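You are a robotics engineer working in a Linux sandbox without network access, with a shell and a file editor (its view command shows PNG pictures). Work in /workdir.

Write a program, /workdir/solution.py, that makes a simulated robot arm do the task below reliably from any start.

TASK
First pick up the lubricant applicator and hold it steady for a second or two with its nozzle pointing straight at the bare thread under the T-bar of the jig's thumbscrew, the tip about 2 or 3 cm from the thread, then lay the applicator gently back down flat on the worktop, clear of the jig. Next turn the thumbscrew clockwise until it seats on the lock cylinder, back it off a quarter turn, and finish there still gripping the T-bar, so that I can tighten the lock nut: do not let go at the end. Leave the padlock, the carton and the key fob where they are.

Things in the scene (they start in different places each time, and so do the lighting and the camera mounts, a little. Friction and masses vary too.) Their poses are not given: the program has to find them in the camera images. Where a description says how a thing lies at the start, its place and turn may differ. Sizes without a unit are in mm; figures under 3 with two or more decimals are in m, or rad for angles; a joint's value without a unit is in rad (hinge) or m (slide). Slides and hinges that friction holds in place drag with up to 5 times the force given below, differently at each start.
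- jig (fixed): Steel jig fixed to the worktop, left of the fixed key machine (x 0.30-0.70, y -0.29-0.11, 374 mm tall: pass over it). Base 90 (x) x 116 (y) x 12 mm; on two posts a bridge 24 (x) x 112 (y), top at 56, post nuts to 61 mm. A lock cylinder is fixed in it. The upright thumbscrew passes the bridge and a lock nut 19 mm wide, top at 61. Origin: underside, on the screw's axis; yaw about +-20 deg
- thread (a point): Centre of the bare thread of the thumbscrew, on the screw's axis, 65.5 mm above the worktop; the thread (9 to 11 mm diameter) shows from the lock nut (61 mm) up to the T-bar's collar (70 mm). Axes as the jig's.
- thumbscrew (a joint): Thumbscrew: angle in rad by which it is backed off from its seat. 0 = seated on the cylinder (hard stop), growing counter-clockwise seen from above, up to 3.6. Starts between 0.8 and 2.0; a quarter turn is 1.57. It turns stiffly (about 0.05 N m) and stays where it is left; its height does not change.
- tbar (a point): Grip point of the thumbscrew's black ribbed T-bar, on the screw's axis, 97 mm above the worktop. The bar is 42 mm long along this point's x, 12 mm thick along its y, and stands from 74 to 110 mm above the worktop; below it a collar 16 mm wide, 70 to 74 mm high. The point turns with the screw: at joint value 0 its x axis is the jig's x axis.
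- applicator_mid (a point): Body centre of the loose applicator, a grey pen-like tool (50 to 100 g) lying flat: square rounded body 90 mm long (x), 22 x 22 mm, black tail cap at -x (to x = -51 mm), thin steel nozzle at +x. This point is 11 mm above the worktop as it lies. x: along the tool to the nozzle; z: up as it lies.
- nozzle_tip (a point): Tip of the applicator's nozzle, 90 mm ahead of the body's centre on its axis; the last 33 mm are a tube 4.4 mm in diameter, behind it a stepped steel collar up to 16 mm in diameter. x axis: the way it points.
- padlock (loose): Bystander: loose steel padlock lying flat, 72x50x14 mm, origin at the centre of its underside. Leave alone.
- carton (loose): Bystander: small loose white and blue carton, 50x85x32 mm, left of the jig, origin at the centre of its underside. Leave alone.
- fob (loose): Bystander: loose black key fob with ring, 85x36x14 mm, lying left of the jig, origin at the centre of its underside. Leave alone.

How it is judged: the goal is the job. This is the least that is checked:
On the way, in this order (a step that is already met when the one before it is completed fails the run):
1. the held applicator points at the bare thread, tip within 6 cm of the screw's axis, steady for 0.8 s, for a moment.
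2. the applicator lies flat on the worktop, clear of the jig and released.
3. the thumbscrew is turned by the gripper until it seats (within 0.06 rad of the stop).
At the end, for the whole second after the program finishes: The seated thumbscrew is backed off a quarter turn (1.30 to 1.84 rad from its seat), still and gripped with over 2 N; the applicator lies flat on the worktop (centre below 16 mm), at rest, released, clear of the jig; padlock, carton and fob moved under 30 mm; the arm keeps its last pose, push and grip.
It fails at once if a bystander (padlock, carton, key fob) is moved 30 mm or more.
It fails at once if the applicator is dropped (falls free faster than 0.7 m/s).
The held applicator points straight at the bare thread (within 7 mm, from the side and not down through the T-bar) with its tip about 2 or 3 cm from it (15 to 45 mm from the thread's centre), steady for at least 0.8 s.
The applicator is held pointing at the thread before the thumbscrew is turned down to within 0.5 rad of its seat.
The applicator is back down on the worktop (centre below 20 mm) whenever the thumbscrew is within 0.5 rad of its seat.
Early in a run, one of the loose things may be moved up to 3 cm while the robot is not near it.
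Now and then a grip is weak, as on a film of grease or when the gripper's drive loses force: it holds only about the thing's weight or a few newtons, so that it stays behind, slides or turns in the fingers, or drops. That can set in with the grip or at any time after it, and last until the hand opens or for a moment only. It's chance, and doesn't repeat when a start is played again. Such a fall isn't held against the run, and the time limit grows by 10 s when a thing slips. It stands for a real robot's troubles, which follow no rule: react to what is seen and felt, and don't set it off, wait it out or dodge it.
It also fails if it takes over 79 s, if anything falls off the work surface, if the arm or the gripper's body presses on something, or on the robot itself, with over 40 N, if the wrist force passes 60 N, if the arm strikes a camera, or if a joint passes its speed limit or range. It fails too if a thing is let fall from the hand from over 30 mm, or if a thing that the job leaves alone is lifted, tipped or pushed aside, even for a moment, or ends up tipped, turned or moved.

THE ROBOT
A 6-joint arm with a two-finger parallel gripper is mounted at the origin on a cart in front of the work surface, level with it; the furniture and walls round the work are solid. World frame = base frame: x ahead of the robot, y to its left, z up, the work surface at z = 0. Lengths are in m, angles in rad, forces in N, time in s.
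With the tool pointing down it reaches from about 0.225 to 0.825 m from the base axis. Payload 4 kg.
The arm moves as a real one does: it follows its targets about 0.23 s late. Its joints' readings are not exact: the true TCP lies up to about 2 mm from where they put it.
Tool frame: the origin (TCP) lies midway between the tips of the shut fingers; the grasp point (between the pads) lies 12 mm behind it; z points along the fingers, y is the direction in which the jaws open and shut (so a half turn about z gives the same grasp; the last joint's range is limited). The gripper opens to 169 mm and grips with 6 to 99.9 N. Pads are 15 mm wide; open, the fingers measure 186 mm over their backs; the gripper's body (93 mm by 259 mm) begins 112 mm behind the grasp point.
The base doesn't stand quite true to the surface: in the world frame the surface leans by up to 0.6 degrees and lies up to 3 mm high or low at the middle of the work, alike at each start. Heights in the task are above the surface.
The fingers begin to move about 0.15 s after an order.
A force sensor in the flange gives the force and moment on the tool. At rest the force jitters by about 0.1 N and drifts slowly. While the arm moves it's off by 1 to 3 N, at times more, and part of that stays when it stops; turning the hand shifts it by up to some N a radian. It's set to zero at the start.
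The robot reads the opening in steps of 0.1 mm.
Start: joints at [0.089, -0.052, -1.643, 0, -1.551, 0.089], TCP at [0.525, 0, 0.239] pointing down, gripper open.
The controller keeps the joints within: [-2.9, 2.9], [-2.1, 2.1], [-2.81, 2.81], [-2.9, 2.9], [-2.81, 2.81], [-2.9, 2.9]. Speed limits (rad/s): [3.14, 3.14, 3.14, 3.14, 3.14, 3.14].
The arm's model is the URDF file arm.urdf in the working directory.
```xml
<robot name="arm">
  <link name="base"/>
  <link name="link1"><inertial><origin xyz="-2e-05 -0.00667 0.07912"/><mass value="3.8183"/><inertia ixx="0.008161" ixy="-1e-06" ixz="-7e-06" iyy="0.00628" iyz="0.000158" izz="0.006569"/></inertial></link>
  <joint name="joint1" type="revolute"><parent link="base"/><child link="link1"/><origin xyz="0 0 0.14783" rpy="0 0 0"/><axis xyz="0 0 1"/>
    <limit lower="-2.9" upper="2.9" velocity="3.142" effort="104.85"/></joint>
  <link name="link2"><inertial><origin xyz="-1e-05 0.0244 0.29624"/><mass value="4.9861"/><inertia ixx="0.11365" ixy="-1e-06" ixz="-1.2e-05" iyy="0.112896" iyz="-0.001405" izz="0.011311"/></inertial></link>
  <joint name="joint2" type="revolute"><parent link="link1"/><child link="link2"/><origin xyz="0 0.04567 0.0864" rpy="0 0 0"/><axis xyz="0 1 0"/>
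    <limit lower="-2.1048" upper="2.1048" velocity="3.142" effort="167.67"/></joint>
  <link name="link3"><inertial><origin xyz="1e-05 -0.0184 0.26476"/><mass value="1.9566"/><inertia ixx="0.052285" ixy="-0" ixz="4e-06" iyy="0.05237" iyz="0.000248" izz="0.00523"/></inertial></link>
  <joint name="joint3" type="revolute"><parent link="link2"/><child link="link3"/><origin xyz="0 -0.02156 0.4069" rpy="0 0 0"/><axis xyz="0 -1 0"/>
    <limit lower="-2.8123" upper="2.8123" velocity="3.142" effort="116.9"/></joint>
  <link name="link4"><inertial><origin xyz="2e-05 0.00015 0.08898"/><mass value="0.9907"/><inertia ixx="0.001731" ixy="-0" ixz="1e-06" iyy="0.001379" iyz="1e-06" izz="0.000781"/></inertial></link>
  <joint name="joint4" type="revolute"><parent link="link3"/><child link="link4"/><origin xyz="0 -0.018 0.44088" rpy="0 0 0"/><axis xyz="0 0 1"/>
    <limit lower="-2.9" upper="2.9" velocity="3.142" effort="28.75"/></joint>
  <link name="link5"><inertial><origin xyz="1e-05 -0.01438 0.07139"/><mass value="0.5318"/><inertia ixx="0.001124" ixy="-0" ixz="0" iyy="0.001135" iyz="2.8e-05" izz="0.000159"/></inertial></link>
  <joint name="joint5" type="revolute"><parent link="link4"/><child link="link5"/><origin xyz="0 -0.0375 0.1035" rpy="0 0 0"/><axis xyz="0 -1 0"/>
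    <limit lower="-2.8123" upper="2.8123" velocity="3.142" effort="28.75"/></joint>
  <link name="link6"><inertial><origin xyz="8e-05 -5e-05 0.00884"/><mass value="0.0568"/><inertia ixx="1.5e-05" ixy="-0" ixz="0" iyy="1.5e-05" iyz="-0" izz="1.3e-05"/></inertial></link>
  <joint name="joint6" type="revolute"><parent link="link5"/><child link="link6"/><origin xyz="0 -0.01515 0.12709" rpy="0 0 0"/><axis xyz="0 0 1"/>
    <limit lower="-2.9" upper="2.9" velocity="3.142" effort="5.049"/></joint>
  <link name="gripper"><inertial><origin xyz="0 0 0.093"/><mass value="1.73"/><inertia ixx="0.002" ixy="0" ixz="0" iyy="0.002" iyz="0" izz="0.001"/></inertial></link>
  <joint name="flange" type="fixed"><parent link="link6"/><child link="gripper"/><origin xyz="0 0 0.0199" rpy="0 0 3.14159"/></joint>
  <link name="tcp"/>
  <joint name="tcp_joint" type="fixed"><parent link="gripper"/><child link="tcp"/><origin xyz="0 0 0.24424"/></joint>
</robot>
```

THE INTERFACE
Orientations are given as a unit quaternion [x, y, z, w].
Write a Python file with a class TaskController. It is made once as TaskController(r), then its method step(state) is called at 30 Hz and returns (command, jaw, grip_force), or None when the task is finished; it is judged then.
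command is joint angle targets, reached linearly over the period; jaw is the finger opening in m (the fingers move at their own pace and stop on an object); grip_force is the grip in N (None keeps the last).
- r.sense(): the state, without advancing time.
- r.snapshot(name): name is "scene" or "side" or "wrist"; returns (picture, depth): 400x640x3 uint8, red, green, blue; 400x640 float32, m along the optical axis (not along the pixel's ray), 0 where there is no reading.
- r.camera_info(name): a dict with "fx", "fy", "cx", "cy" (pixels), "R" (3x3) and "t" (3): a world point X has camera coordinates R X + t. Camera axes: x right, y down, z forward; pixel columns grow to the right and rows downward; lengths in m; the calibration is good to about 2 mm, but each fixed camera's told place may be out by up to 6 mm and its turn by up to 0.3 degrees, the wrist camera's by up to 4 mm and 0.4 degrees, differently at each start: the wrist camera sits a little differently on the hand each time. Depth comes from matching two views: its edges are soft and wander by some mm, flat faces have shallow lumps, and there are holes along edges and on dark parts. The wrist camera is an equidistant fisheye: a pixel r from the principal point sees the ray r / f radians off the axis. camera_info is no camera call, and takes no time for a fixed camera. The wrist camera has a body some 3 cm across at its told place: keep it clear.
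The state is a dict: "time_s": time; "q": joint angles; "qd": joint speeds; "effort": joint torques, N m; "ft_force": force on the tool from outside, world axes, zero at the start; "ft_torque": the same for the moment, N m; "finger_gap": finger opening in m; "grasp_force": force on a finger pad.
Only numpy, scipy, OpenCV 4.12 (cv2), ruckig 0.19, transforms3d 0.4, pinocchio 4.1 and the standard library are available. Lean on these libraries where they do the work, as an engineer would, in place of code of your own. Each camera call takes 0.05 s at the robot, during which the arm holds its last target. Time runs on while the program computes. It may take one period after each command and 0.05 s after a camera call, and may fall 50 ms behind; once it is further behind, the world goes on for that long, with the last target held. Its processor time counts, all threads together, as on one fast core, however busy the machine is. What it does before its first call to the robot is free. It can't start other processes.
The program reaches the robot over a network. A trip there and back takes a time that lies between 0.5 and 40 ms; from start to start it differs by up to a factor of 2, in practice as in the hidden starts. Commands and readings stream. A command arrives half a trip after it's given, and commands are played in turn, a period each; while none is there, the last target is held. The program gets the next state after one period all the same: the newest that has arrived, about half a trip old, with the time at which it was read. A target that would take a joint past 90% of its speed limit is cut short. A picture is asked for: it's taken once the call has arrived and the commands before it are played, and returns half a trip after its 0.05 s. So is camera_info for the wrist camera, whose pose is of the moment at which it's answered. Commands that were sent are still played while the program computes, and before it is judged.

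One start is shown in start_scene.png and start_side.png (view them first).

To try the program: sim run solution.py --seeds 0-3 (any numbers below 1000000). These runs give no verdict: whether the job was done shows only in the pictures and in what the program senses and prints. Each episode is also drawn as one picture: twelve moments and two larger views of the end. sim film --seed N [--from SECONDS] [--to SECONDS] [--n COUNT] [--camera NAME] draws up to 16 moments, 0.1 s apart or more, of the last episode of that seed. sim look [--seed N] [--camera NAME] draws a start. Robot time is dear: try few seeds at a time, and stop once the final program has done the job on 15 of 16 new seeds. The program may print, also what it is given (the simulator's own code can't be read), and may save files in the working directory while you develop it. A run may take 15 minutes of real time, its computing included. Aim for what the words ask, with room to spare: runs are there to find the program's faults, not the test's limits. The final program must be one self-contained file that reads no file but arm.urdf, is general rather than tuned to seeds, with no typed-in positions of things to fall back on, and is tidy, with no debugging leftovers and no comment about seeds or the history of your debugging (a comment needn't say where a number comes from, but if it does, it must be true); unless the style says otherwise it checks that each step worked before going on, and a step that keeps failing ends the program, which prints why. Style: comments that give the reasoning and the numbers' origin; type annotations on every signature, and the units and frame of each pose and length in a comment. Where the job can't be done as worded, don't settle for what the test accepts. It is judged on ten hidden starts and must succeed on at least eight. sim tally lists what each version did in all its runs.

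View /workdir/start_scene.png

View /workdir/start_side.png

```bash
cd /workdir; ls -la; cat arm.urdf | head -50; sim --help; sim run --help; sim film --help; sim look --help; nproc; python3 -V
```

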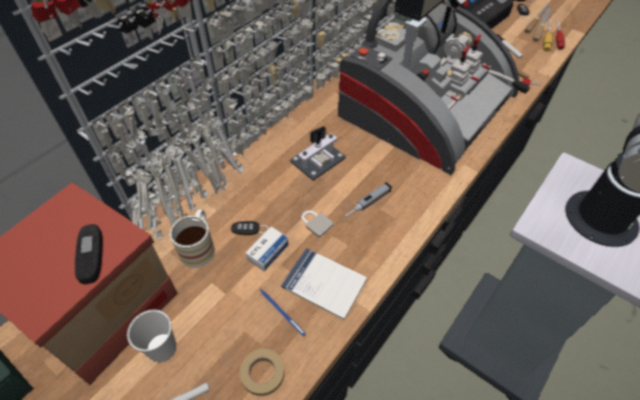

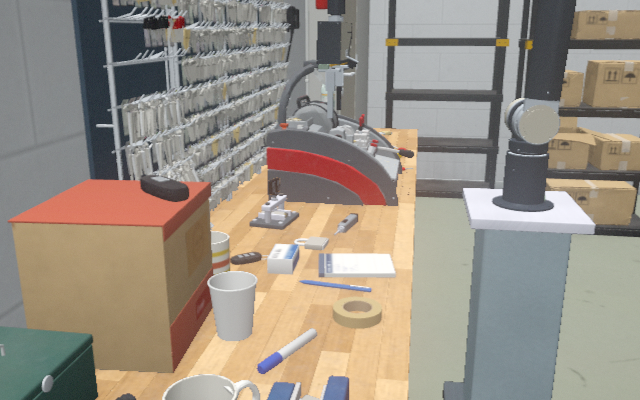

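```text
total 776
drwxr-xr-x  3 agent agent   4096 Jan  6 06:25 .
drwxr-xr-x 23 root  root    4096 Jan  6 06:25 ..
-rw-r--r--  1 agent agent   3042 Jan  1  1970 arm.urdf
drwxr-xr-x  2 agent agent   4096 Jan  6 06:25 pics
-rw-r--r--  1 agent agent 381124 Jan  1  1970 start_scene.png
-rw-r--r--  1 agent agent 389891 Jan  1  1970 start_side.png
<robot name="arm">
  <link name="base"/>
  <link name="link1"><inertial><origin xyz="-2e-05 -0.00667 0.07912"/><mass value="3.8183"/><inertia ixx="0.008161" ixy="-1e-06" ixz="-7e-06" iyy="0.00628" iyz="0.000158" izz="0.006569"/></inertial></link>
  <joint name="joint1" type="revolute"><parent link="base"/><child link="link1"/><origin xyz="0 0 0.14783" rpy="0 0 0"/><axis xyz="0 0 1"/>
    <limit lower="-2.9" upper="2.9" velocity="3.142" effort="104.85"/></joint>
  <link name="link2"><inertial><origin xyz="-1e-05 0.0244 0.29624"/><mass value="4.9861"/><inertia ixx="0.11365" ixy="-1e-06" ixz="-1.2e-05" iyy="0.112896" iyz="-0.001405" izz="0.011311"/></inertial></link>
  <joint name="joint2" type="revolute"><parent link="link1"/><child link="link2"/><origin xyz="0 0.04567 0.0864" rpy="0 0 0"/><axis xyz="0 1 0"/>
    <limit lower="-2.1048" upper="2.1048" velocity="3.142" effort="167.67"/></joint>
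  <link name="link3"><inertial><origin xyz="1e-05 -0.0184 0.26476"/><mass value="1.9566"/><inertia ixx="0.052285" ixy="-0" ixz="4e-06" iyy="0.05237" iyz="0.000248" izz="0.00523"/></inertial></link>
  <joint name="joint3" type="revolute"><parent link="link2"/><child link="link3"/><origin xyz="0 -0.02156 0.4069" rpy="0 0 0"/><axis xyz="0 -1 0"/>
    <limit lower="-2.8123" upper="2.8123" velocity="3.142" effort="116.9"/></joint>
  <link name="link4"><inertial><origin xyz="2e-05 0.00015 0.08898"/><mass value="0.9907"/><inertia ixx="0.001731" ixy="-0" ixz="1e-06" iyy="0.001379" iyz="1e-06" izz="0.000781"/></inertial></link>
  <joint name="joint4" type="revolute"><parent link="link3"/><child link="link4"/><origin xyz="0 -0.018 0.44088" rpy="0 0 0"/><axis xyz="0 0 1"/>
    <limit lower="-2.9" upper="2.9" velocity="3.142" effort="28.75"/></joint>
  <link name="link5"><inertial><origin xyz="1e-05 -0.01438 0.07139"/><mass value="0.5318"/><inertia ixx="0.001124" ixy="-0" ixz="0" iyy="0.001135" iyz="2.8e-05" izz="0.000159"/></inertial></link>
  <joint name="joint5" type="revolute"><parent link="link4"/><child link="link5"/><origin xyz="0 -0.0375 0.1035" rpy="0 0 0"/><axis xyz="0 -1 0"/>
    <limit lower="-2.8123" upper="2.8123" velocity="3.142" effort="28.75"/></joint>
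  <link name="link6"><inertial><origin xyz="8e-05 -5e-05 0.00884"/><mass value="0.0568"/><inertia ixx="1.5e-05" ixy="-0" ixz="0" iyy="1.5e-05" iyz="-0" izz="1.3e-05"/></inertial></link>
  <joint name="joint6" type="revolute"><parent link="link5"/><child link="link6"/><origin xyz="0 -0.01515 0.12709" rpy="0 0 0"/><axis xyz="0 0 1"/>
    <limit lower="-2.9" upper="2.9" velocity="3.142" effort="5.049"/></joint>
  <link name="gripper"><inertial><origin xyz="0 0 0.093"/><mass value="1.73"/><inertia ixx="0.002" ixy="0" ixz="0" iyy="0.002" iyz="0" izz="0.001"/></inertial></link>
  <joint name="flange" type="fixed"><parent link="link6"/><child link="gripper"/><origin xyz="0 0 0.0199" rpy="0 0 3.14159"/></joint>
  <link name="tcp"/>
  <joint name="tcp_joint" type="fixed"><parent link="gripper"/><child link="tcp"/><origin xyz="0 0 0.24424"/></joint>
</robot>usage: sim [-h] {run,look,film,tally} ...

positional arguments:
  {run,look,film,tally}

options:
  -h, --help            show this help message and exit
usage: sim run [-h] [--seeds SEEDS] [--film] program

positional arguments:
  program

options:
  -h, --help     show this help message and exit
  --seeds SEEDS
  --film
usage: sim film [-h] [--seed SEED] [--from START] [--to STOP] [--n N]
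                [--camera CAMERA]

options:
  -h, --help       show this help message and exit
  --seed SEED
  --from START
  --to STOP
  --n N
  --camera CAMERA
usage: sim look [-h] [--seed SEED] [--camera CAMERA]

options:
  -h, --help       show this help message and exit
  --seed SEED
  --camera CAMERA
4
Python 3.13.15
```

```bash
cd /workdir; for s in 1 2 3; do sim look --seed $s; done; sim look --seed 1 --camera wrist; ls pics; sim tally
```

```text
picture: /workdir/pics/look_1.png
picture: /workdir/pics/look_2.png
picture: /workdir/pics/look_3.png
picture: /workdir/pics/look_4.png
look_1.png
look_2.png
look_3.png
look_4.png
no runs yet
```

View /workdir/pics/look_1.png

View /workdir/pics/look_2.png

View /workdir/pics/look_3.png

View /workdir/pics/look_4.png

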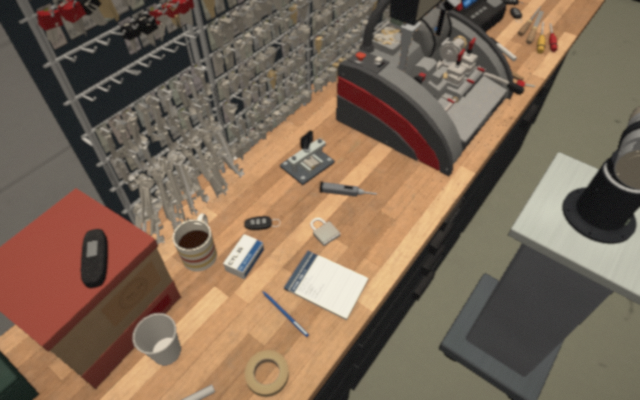

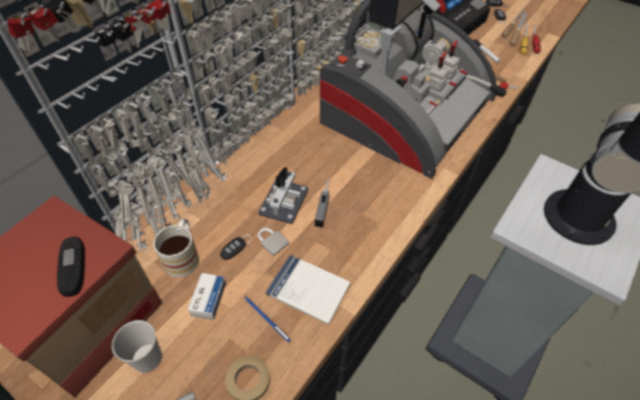

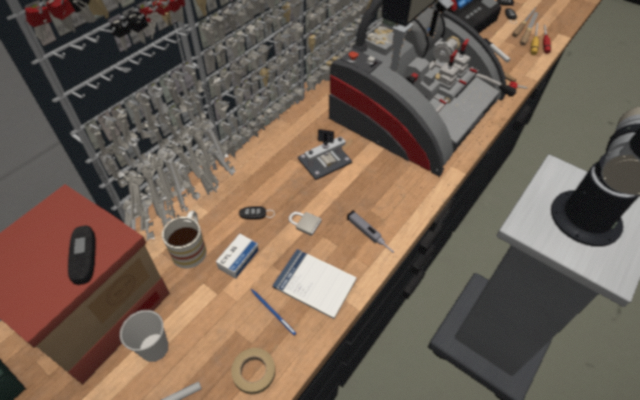

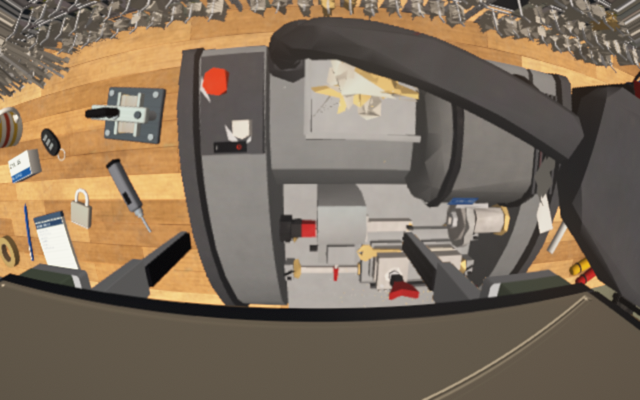

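```bash
cd /workdir; mkdir -p dev data; cat > dev/grab0.py <<'E'
import numpy as np, pickle, time, os
class TaskController:
    def __init__(s,r):
        s.r=r
    def step(s,st):
        d={'st':st}
        for n in('scene','side','wrist'):
            d[n]=(*s.r.snapshot(n),s.r.camera_info(n))
            print(n,d[n][2])
        print(st)
        k=len(os.listdir('data'))
        pickle.dump(d,open(f'data/start{k}.pkl','wb'))
        return None
E
sim run dev/grab0.py --seeds 0; ls data pics; python3 -c "import matplotlib; print(matplotlib.__version__)"
```

```text
seed 0: ran (1.52 s)
  peaks (forces smoothed over 0.04 s; joint_speed as a share of its limit): {'wrist_N': 0.03, 'joint_speed': 0.0}
  printed:
    scene {'fx': 467.71635569009965, 'fy': 467.71635569009965, 'cx': 317.04819118497136, 'cy': 198.42449859480098, 'R': array([[-0.83004969, -0.55741389, -0.01752893],
           [-0.42640684,  0.65459653, -0.62424401],
           [ 0.35943666, -0.5106791 , -0.78103274]]), 't': array([0.61722558, 0.00398396, 1.1225969 ])}
    side {'fx': 603.0426284247849, 'fy': 603.0426284247849, 'cx': 316.8699424159924, 'cy': 205.65746640586315, 'R': array([[-0.98689568, -0.16081647, -0.01322806],
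           [-0.03144893,  0.27210487, -0.96175356],
           [ 0.15826523, -0.94873442, -0.27359663]]), 't': array([ 0.55487852, -0.01052749,  1.64655715])}
    wrist {'fx': 309.70691628693146, 'fy': 309.70691628693146, 'cx': 318.6954738465452, 'cy': 205.48416619879242, 'R': array([[ 0.00102797, -0.99999199, -0.00386776],
           [-0.97109985, -0.00192138,  0.23866586],
           [-0.23867138,  0.00351064, -0.97109405]]), 't': array([-0.01611031,  0.47795791,  0.59255332])}
    {'time_s': 0.0, 'q': array([ 0.09025382, -0.0525335 , -1.64530671,  0.00349509, -1.550745  ,
            0.08862072]), 'qd': array([ 0.00045187, -0.00035993, -0.00118508, -0.00055528,  0.00016611,
           -0.00020606]), 'effort': array([ 1.01867720e-01, -2.46415971e+01,  2.21898776e+01, -1.35777666e+00,
            6.65317487e-03,  1.02566029e-01]), 'ft_force': array([0., 0., 0.]), 'ft_torque': array([-3.91307834e-05, -5.50582624e-04,  3.33053155e-04]), 'grasp_force': 0.0, 'finger_gap': 0.169092}
1 run
data:
start0.pkl

pics:
look_1.png
look_2.png
look_3.png
look_4.png
Traceback (most recent call last):
  File "<string>", line 1, in <module>
    import matplotlib; print(matplotlib.__version__)
    ^^^^^^^^^^^^^^^^^
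ModuleNotFoundError: No module named 'matplotlib'
```

```bash
cd /workdir; cat > dev/common.py <<'E'
import numpy as np, pickle, cv2, pinocchio as pin
M=pin.buildModelFromUrdf('/workdir/arm.urdf');D=M.createData();F=M.getFrameId('tcp')
def fk(q):
    pin.framesForwardKinematics(M,D,np.asarray(q,float));return D.oMf[F].homogeneous.copy()
def rays(c,fish):
    v,u=np.mgrid[:400,:640]
    x=(u-c['cx'])/c['fx'];y=(v-c['cy'])/c['fy']
    if fish:
        r=np.hypot(x,y)+1e-9;k=np.tan(np.minimum(r,1.5))/r;x=x*k;y=y*k
    return np.dstack([x,y,np.ones_like(x)])
def cloud(s,fish):
    im,d,c=s[:3]
    P=(rays(c,fish)*d[...,None]-c['t'])@c['R']
    return P,d>0
def hmap(P,x0=.15,x1=.9,y0=-.4,y1=.8,res=.002,col=None):
    H=np.full((int((x1-x0)/res),int((y1-y0)/res)),-1.);C=np.zeros(H.shape+(3,),np.uint8)
    i=((x1-P[:,0])/res).astype(int);j=((y1-P[:,1])/res).astype(int)
    ok=(i>=0)&(i<H.shape[0])&(j>=0)&(j<H.shape[1]);o=np.argsort(P[ok,2])
    H[i[ok][o],j[ok][o]]=P[ok,2][o]
    if col is not None:C[i[ok][o],j[ok][o]]=col[ok][o]
    return H,C
E
cat > dev/a.py <<'E'
from common import *
d=pickle.load(open('/workdir/data/start0.pkl','rb'))
T=fk(d['st']['q']);print(T)
for n in('scene','side','wrist'):
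    c=d[n][2];print(n,-c['R'].T@c['t'])
c=d['wrist'][2];print(T[:3,:3].T@(-c['R'].T@c['t']-T[:3,3]),T[:3,:3].T@c['R'].T)
Ps=[];Cs=[];ims=[]
for n in('scene','side','wrist'):
    P,ok=cloud(d[n],n=='wrist');Ps.append(P[ok]);Cs.append(d[n][0][ok])
    z=cv2.applyColorMap(np.clip((P[...,2]+.02)/.15*255,0,255).astype(np.uint8),cv2.COLORMAP_TURBO);z[~ok]=0
    ims.append(np.hstack([d[n][0][...,::-1],z]))
cv2.imwrite('/workdir/pics/a.png',np.vstack(ims))
P=np.vstack(Ps);C=np.vstack(Cs);k=P[:,2]<.45
H,C=hmap(P[k],col=C[k],res=.003)
z=cv2.applyColorMap(np.clip((H+.02)/.42*255,0,255).astype(np.uint8),cv2.COLORMAP_TURBO);z[H<-.5]=0
cv2.imwrite('/workdir/pics/b.png',cv2.resize(np.vstack([C[...,::-1],z]),None,fx=2.5,fy=2.5,interpolation=0))
H,_=hmap(P[k],res=.03)
np.set_printoptions(linewidth=250)
print('   ',np.round(80-np.arange(40)*3-1.5).astype(int))
for i,r in enumerate(H):print(round(90-i*3-1.5),' '.join('%3d'%(v*100) if v>-.1 else '  .' for v in r))
E
cd dev; python3 a.py
```

View /workdir/pics/a.png

View /workdir/pics/b.png

```text
[[ 0.99999629  0.00155862 -0.00223254  0.52407152]
 [ 0.001566   -0.99999331  0.00330661  0.00207112]
 [-0.00222737 -0.0033101  -0.99999204  0.23719498]
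 [ 0.          0.          0.          1.        ]]
scene [0.11052421 0.91472899 0.89009121]
side [0.28668339 1.65424363 0.44770761]
wrist [ 0.60558693 -0.01727208  0.46129046]
[ 0.08098567  0.01872835 -0.22433964] [[-5.29402565e-04 -9.71630856e-01 -2.36502006e-01]
 [ 9.99999704e-01 -3.82215981e-04 -6.68195461e-04]
 [ 5.58844481e-04 -2.36502290e-01  9.71630771e-01]]
    [ 78  76  72  70  66  64  60  58  54  52  48  46  42  40  36  34  30  28  24  22  18  16  12  10   6   4   0  -2  -6  -8 -12 -14 -18 -20 -24 -26 -30 -32 -36 -38]
88   .   .   .   .   .   .   .   .  14  16  16   .   .   .   .   .   .   .   .   .   .   .   .   .   .   .   .   .   .   .   .   .   .   .   .   .   .   .   .   .
86  44  44  44  44  44  44  44  44  44  44  44  41  41  41   .  34  39  18   .   .   .   .   .   .   .   .   .   .   .   .   .   .   .   .   .   .   3   5   6   .
82  22  21  44  44  44  44  44  44  44  44  42  41  43  44  42  41  40  41  41  40  41  41  32  41  41  40  40  40  40  33  41  40  25  19  13  40  40  40  39  40
80  22  22  20  44  40  40  40  44  44  44  44  44  44  44  44  44  44  44  44  44  44  44  44  44  44  44  44  44  44  44  44  44  44  44  43  44  44  44  44  44
76  22  22  20  31  33  34  40  40  44  44  44  44  25  44  39  39  39  39  39  38  33  33  37  32  32  32  32  38  39  32  44  44  44  44  44  32  44  44  44  44
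74  22  22  16  13  15  15  18  16  16  15  14  13  10   0   0   0   0   0   0   2   4   5   1   6   5  14  12  13  14  10  16  14  14   5   4   4   4   5   2  25
70  24  22  20   7   8  18  17  16   0   8   0   0   0   0   0   1   1   2   2   2   4   2  17  18  18  16  21  23  22  19  20  18  16  16  16  16  26  19  28  19
68  24  22  20  19  19  18  10   6   0   0   0   0   0   0   1   4   8  11  11   7   6   9  19  20  21  25  30  31  31  30  27  23  22  22  20  29  22  24  18  31
64  24  22  20   8   8   8   7   0   0   1   2   1   0   0   0   4   6  11  11   8   6  10  19  20  21  20  31  33  34  35  35  36  36  35  33  31  42  31  40  41
62  22  21   4   3   8   8   0   0   0   1   1   1   0   0   0   0   1   3   2   1   4  11  19  20  20  20  21  23  34  35  36  37  36  42  31  31  29  30  21  28
58   8   6   0   0   0   0   1   3   3   1   0   0   0   0   0   0   0   0   0   1   4  10  19  20  20  28  42  41  42  35  36  36  36  27  24  22  19  16   .   .
56   8   1   1   0   1   2   4   3   3   3   1   0   0   0   0   0   0   0   0   0   5  44  44  42  43  42  42  41  42  42  42  41  37  36  23  22  20  17   .  11
52   8   1   0   0   1   3   3   4   3   2   0   0   1   0   0   0   0   0   0   0  36  44  44  42  42  36  36  36  35  42  42  42  38  37  36  33  19  32   .  32
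50   0   0   0   0   0   1   3   3   0   1   0   1   1   1   0   0   0   0   0   0  24  39  44  44  44  44  44  44  44  44  44  43  27  26  36  34  33  15  15  11
46   1   0   1   0   1   1   1   1   1   1   1   2   2   1  18   0   0   0   1  23  25  22  26  17  16  36  37  34  17  22  21  20  24  22  20  17  17  31   .  17
44   1   1   1   0   1   1   1   1   1   1   1   1   1  15  16   0   0  15  21  11  10  21  15  16  15  15  13  12  21  20  20  17  16  18  16  16  15  13   .  28
40   2   2   2   0   1   1   1   1   1   1   1   0   0   0   9   8  14  14   2   3   2   7  13  14  13  15  11  10  10  11  13  13  12  12  14  13  13  11  10  10
38   2   2   2   1   1   1   2   2   2   5   3   3   5   0   8   9   0   2   5  12   2   6  11  12  11  11   8  10   7  10  10  10  10   9  10  11  10   7   4   3
34   2   2   3   2   2   5   1   1   1   1   1   1   2   4   1   0   0   4   4   0   0   4   7   8   8   7   7   7   7   7   7   7   7   9   9   7   7   5   0   0
32   2   1   2   2   0   0   0   1   1   1   0   0   1   0   0   0   1   3   3   3   1   2   0   3   2   2   0   0   0   0   0   0   0   9   8   7   5   2   4   4
28   1   0   0   0   0   0   0   0   0   0   0   0   0   0   0   0   0   0   0   0   0   0   0   0   0   0   0   0   0   0   0   0   0   8   8   5   0   0   0   0
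26   .   .   .   .   .   .   .   .   .   .   .   .   .   .   .   .   .   .   .   .   .   .   .   .   .   .   .   .   .   .   .   .   .   .   .   .   .   .   .   .
22   .   .   .   .   .   .   .   .   .   .   .   .   .   .   .   .   .   .   .   .   .   .   .   .   .   .   .   .   .   .   .   .   .   .   .   .   .   .   .   .
20   .   .   .   .   .   .   .   .   .   .   .   .   .   .   .   .   .   .   .   .   .   .   .   .   .   .   .   .   .   .   .   .   .   .   .   .   .   .   .   .
16   .   .   .   .   .   .   .   .   .   .   .   .   .   .   .   .   .   .   .   .   .  -1  -1  -1  -1  -1  -1  -2  -1  -1  -1  -1   .   .   .   .   .   .   .   .
```

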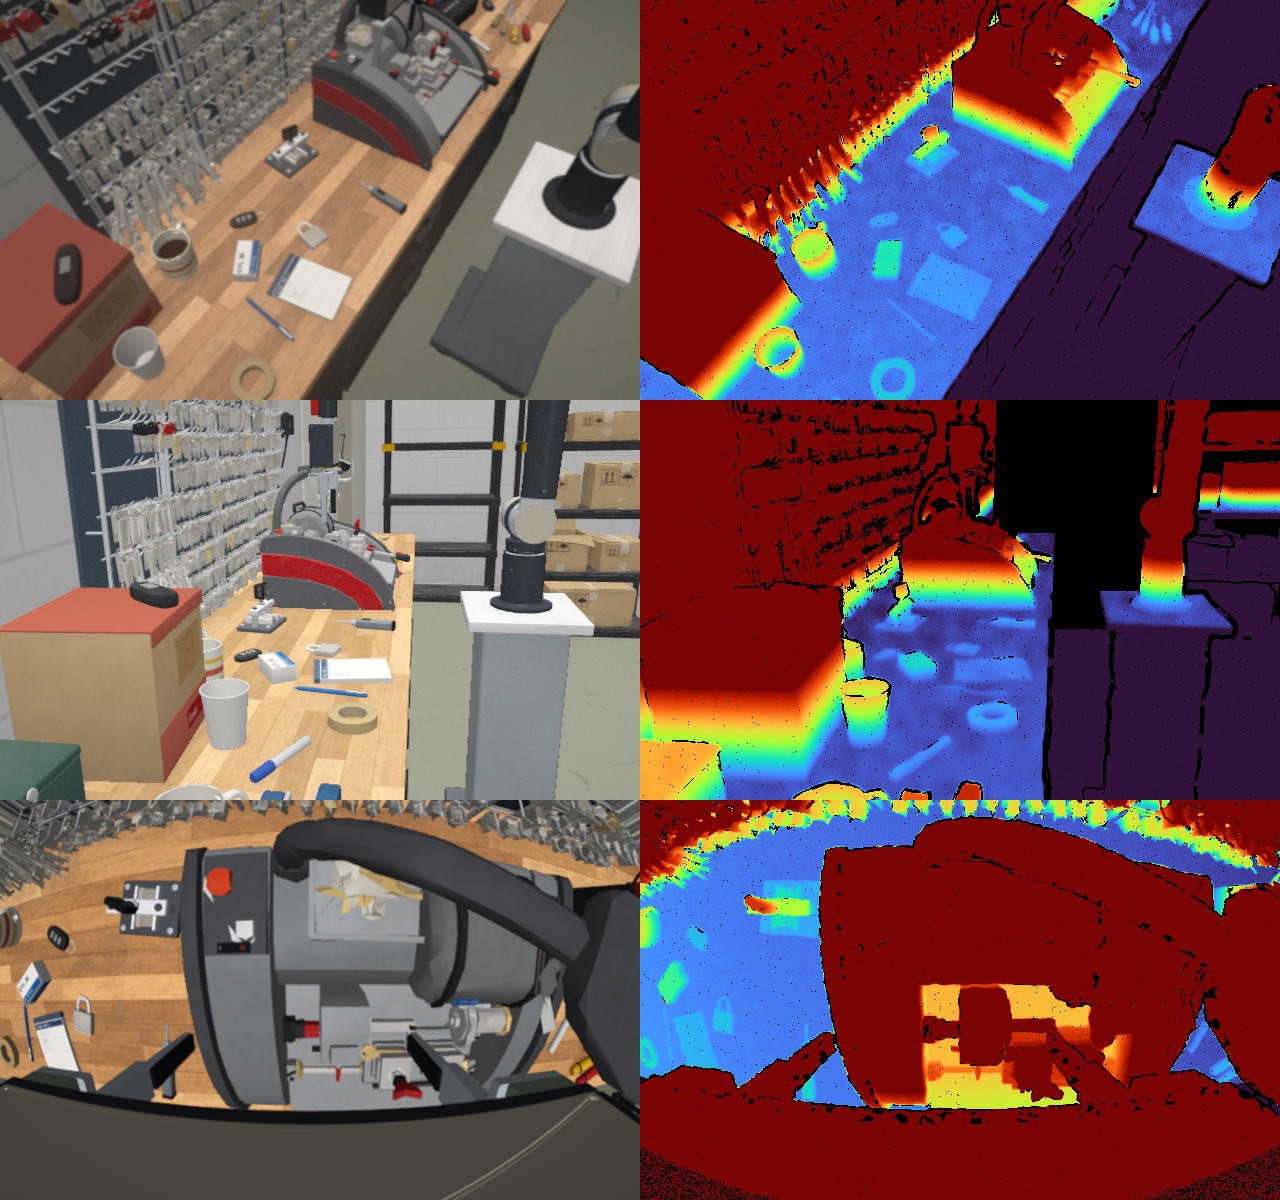

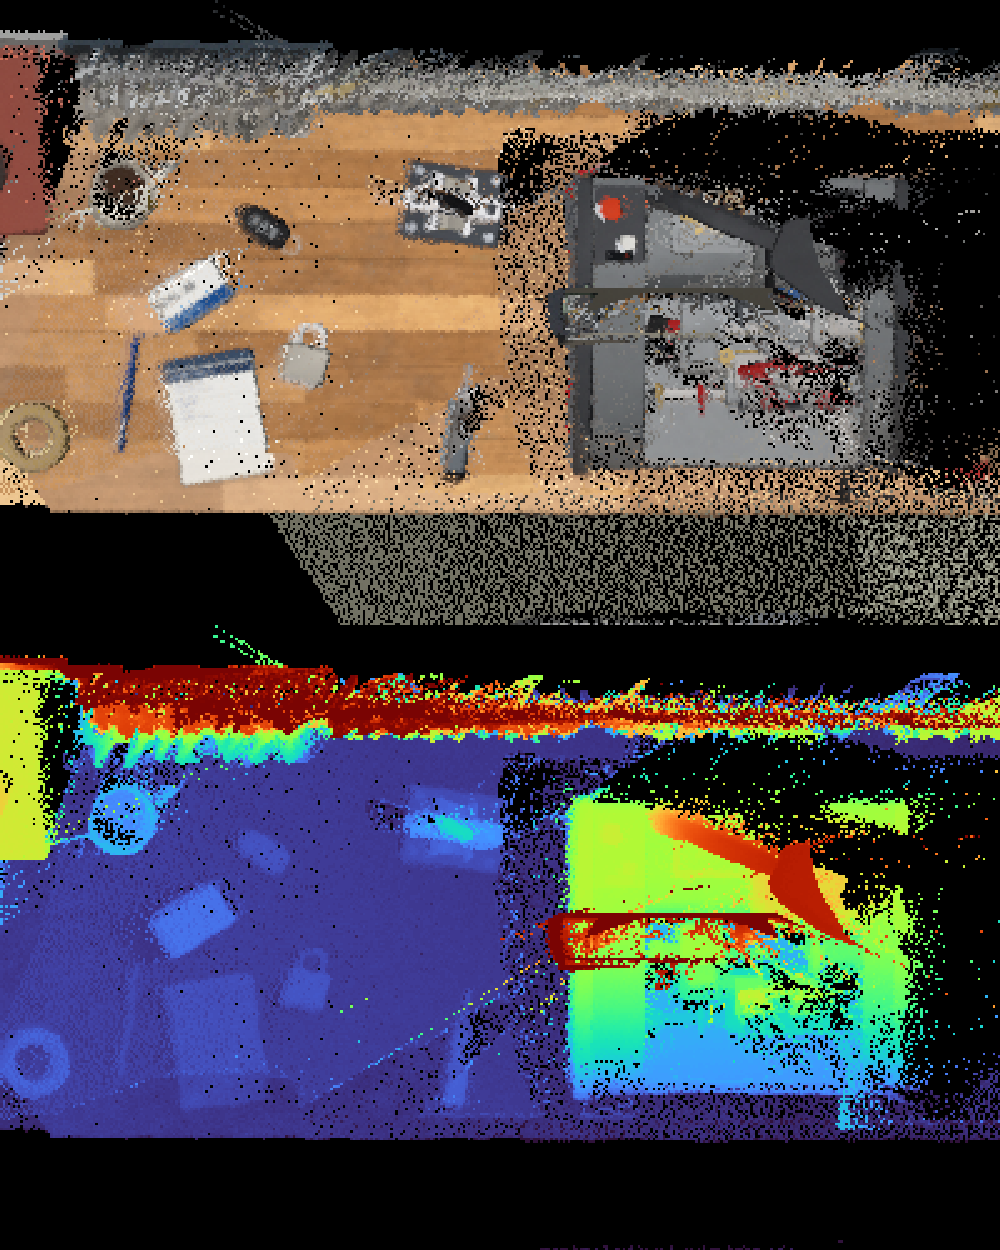

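```bash
cd /workdir; cat > dev/grab1.py <<'E'
import numpy as np, pickle, time, os, pinocchio as pin
M=pin.buildModelFromUrdf('arm.urdf');D=M.createData();F=M.getFrameId('tcp')
def fk(q):
    pin.framesForwardKinematics(M,D,q);return D.oMf[F].copy()
def ik(T,q):
    q=q.copy()
    for _ in range(30):
        e=pin.log6(fk(q).actInv(T)).vector
        if np.abs(e).max()<1e-6:break
        q+=np.linalg.solve(pin.computeFrameJacobian(M,D,q,F),e)
    return q
def down(x,y,z,a=0):
    c,s=np.cos(a),np.sin(a)
    return pin.SE3(np.array([[c,s,0],[s,-c,0],[0,0,-1.]]),np.array([x,y,z]))
class TaskController:
    def __init__(s,r):
        s.r=r;s.g=s.run();s.jaw=.169;s.log=[]
    def step(s,st):
        s.st=st
        o=next(s.g,None)
        if o is not None:s.log.append((st,o[0]))
        return o
    def mv(s,T,t,w=0):
        q1=ik(T,s.q);q0=s.q;n=int(t*30)
        for i in range(1,n+1):
            u=i/n;s.q=q0+(q1-q0)*(10*u**3-15*u**4+6*u**5);yield s.q,s.jaw,20
        for i in range(int(w*30)):yield s.q,s.jaw,20
    def snap(s,n):
        return (*s.r.snapshot(n),s.r.camera_info(n),s.st)
    def run(s):
        s.q=s.st['q'].copy()
        d={'scene':s.snap('scene'),'side':s.snap('side'),'w0':s.snap('wrist')}
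        yield from s.mv(down(.50,0.03,.30),.6)
        yield from s.mv(down(.47,0.32,.24),1.3,.5)
        d['w1']=s.snap('wrist');d['scene1']=s.snap('scene');d['log']=s.log
        k=len([f for f in os.listdir('data') if f.startswith('sv')])
        pickle.dump(d,open(f'data/sv{k}_{time.time_ns()%100000}.pkl','wb'))
E
for s in 0 1 2 3 4 5 6 7 8 9 10 11; do sim run dev/grab1.py --seeds $s | head -3; f=$(ls -t data/sv*_*.pkl|head -1); mv $f data/sv$s.pkl; done; ls data pics
```

```text
seed 0: ran (4.08 s)
  peaks (forces smoothed over 0.04 s; joint_speed as a share of its limit): {'wrist_N': 2.26, 'joint_speed': 0.23}
seed 0 drawn, picture: /workdir/pics/film_2_0.png
seed 1: ran (4.12 s)
  peaks (forces smoothed over 0.04 s; joint_speed as a share of its limit): {'wrist_N': 2.26, 'joint_speed': 0.23}
seed 1 drawn, picture: /workdir/pics/film_3_1.png
seed 2: ran (4.09 s)
  peaks (forces smoothed over 0.04 s; joint_speed as a share of its limit): {'wrist_N': 2.26, 'joint_speed': 0.23}
seed 2 drawn, picture: /workdir/pics/film_4_2.png
seed 3: ran (4.14 s)
  peaks (forces smoothed over 0.04 s; joint_speed as a share of its limit): {'wrist_N': 2.26, 'joint_speed': 0.23}
seed 3 drawn, picture: /workdir/pics/film_5_3.png
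seed 4: ran (4.16 s)
  peaks (forces smoothed over 0.04 s; joint_speed as a share of its limit): {'wrist_N': 2.27, 'joint_speed': 0.23}
seed 4 drawn, picture: /workdir/pics/film_6_4.png
seed 5: ran (4.07 s)
  peaks (forces smoothed over 0.04 s; joint_speed as a share of its limit): {'wrist_N': 2.26, 'joint_speed': 0.23}
seed 5 drawn, picture: /workdir/pics/film_7_5.png
seed 6: ran (4.08 s)
  peaks (forces smoothed over 0.04 s; joint_speed as a share of its limit): {'wrist_N': 2.26, 'joint_speed': 0.23}
seed 6 drawn, picture: /workdir/pics/film_8_6.png
seed 7: ran (4.08 s)
  peaks (forces smoothed over 0.04 s; joint_speed as a share of its limit): {'wrist_N': 2.26, 'joint_speed': 0.23}
seed 7 drawn, picture: /workdir/pics/film_9_7.png
seed 8: ran (4.07 s)
  peaks (forces smoothed over 0.04 s; joint_speed as a share of its limit): {'wrist_N': 2.27, 'joint_speed': 0.23}
seed 8 drawn, picture: /workdir/pics/film_10_8.png
seed 9: ran (4.15 s)
  peaks (forces smoothed over 0.04 s; joint_speed as a share of its limit): {'wrist_N': 2.27, 'joint_speed': 0.23}
seed 9 drawn, picture: /workdir/pics/film_11_9.png
seed 10: ran (4.09 s)
  peaks (forces smoothed over 0.04 s; joint_speed as a share of its limit): {'wrist_N': 2.27, 'joint_speed': 0.23}
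seed 10 drawn, picture: /workdir/pics/film_12_10.png
seed 11: ran (4.13 s)
  peaks (forces smoothed over 0.04 s; joint_speed as a share of its limit): {'wrist_N': 2.26, 'joint_speed': 0.23}
seed 11 drawn, picture: /workdir/pics/film_13_11.png
data:
start0.pkl
sv0.pkl
sv1.pkl
sv10.pkl
sv11.pkl
sv2.pkl
sv3.pkl
sv4.pkl
sv5.pkl
sv6.pkl
sv7.pkl
sv8.pkl
sv9.pkl

pics:
a.png
b.png
film_10_8.png
film_11_9.png
film_12_10.png
film_13_11.png
film_2_0.png
film_3_1.png
film_4_2.png
film_5_3.png
film_6_4.png
film_7_5.png
film_8_6.png
film_9_7.png
look_1.png
look_2.png
look_3.png
look_4.png
```

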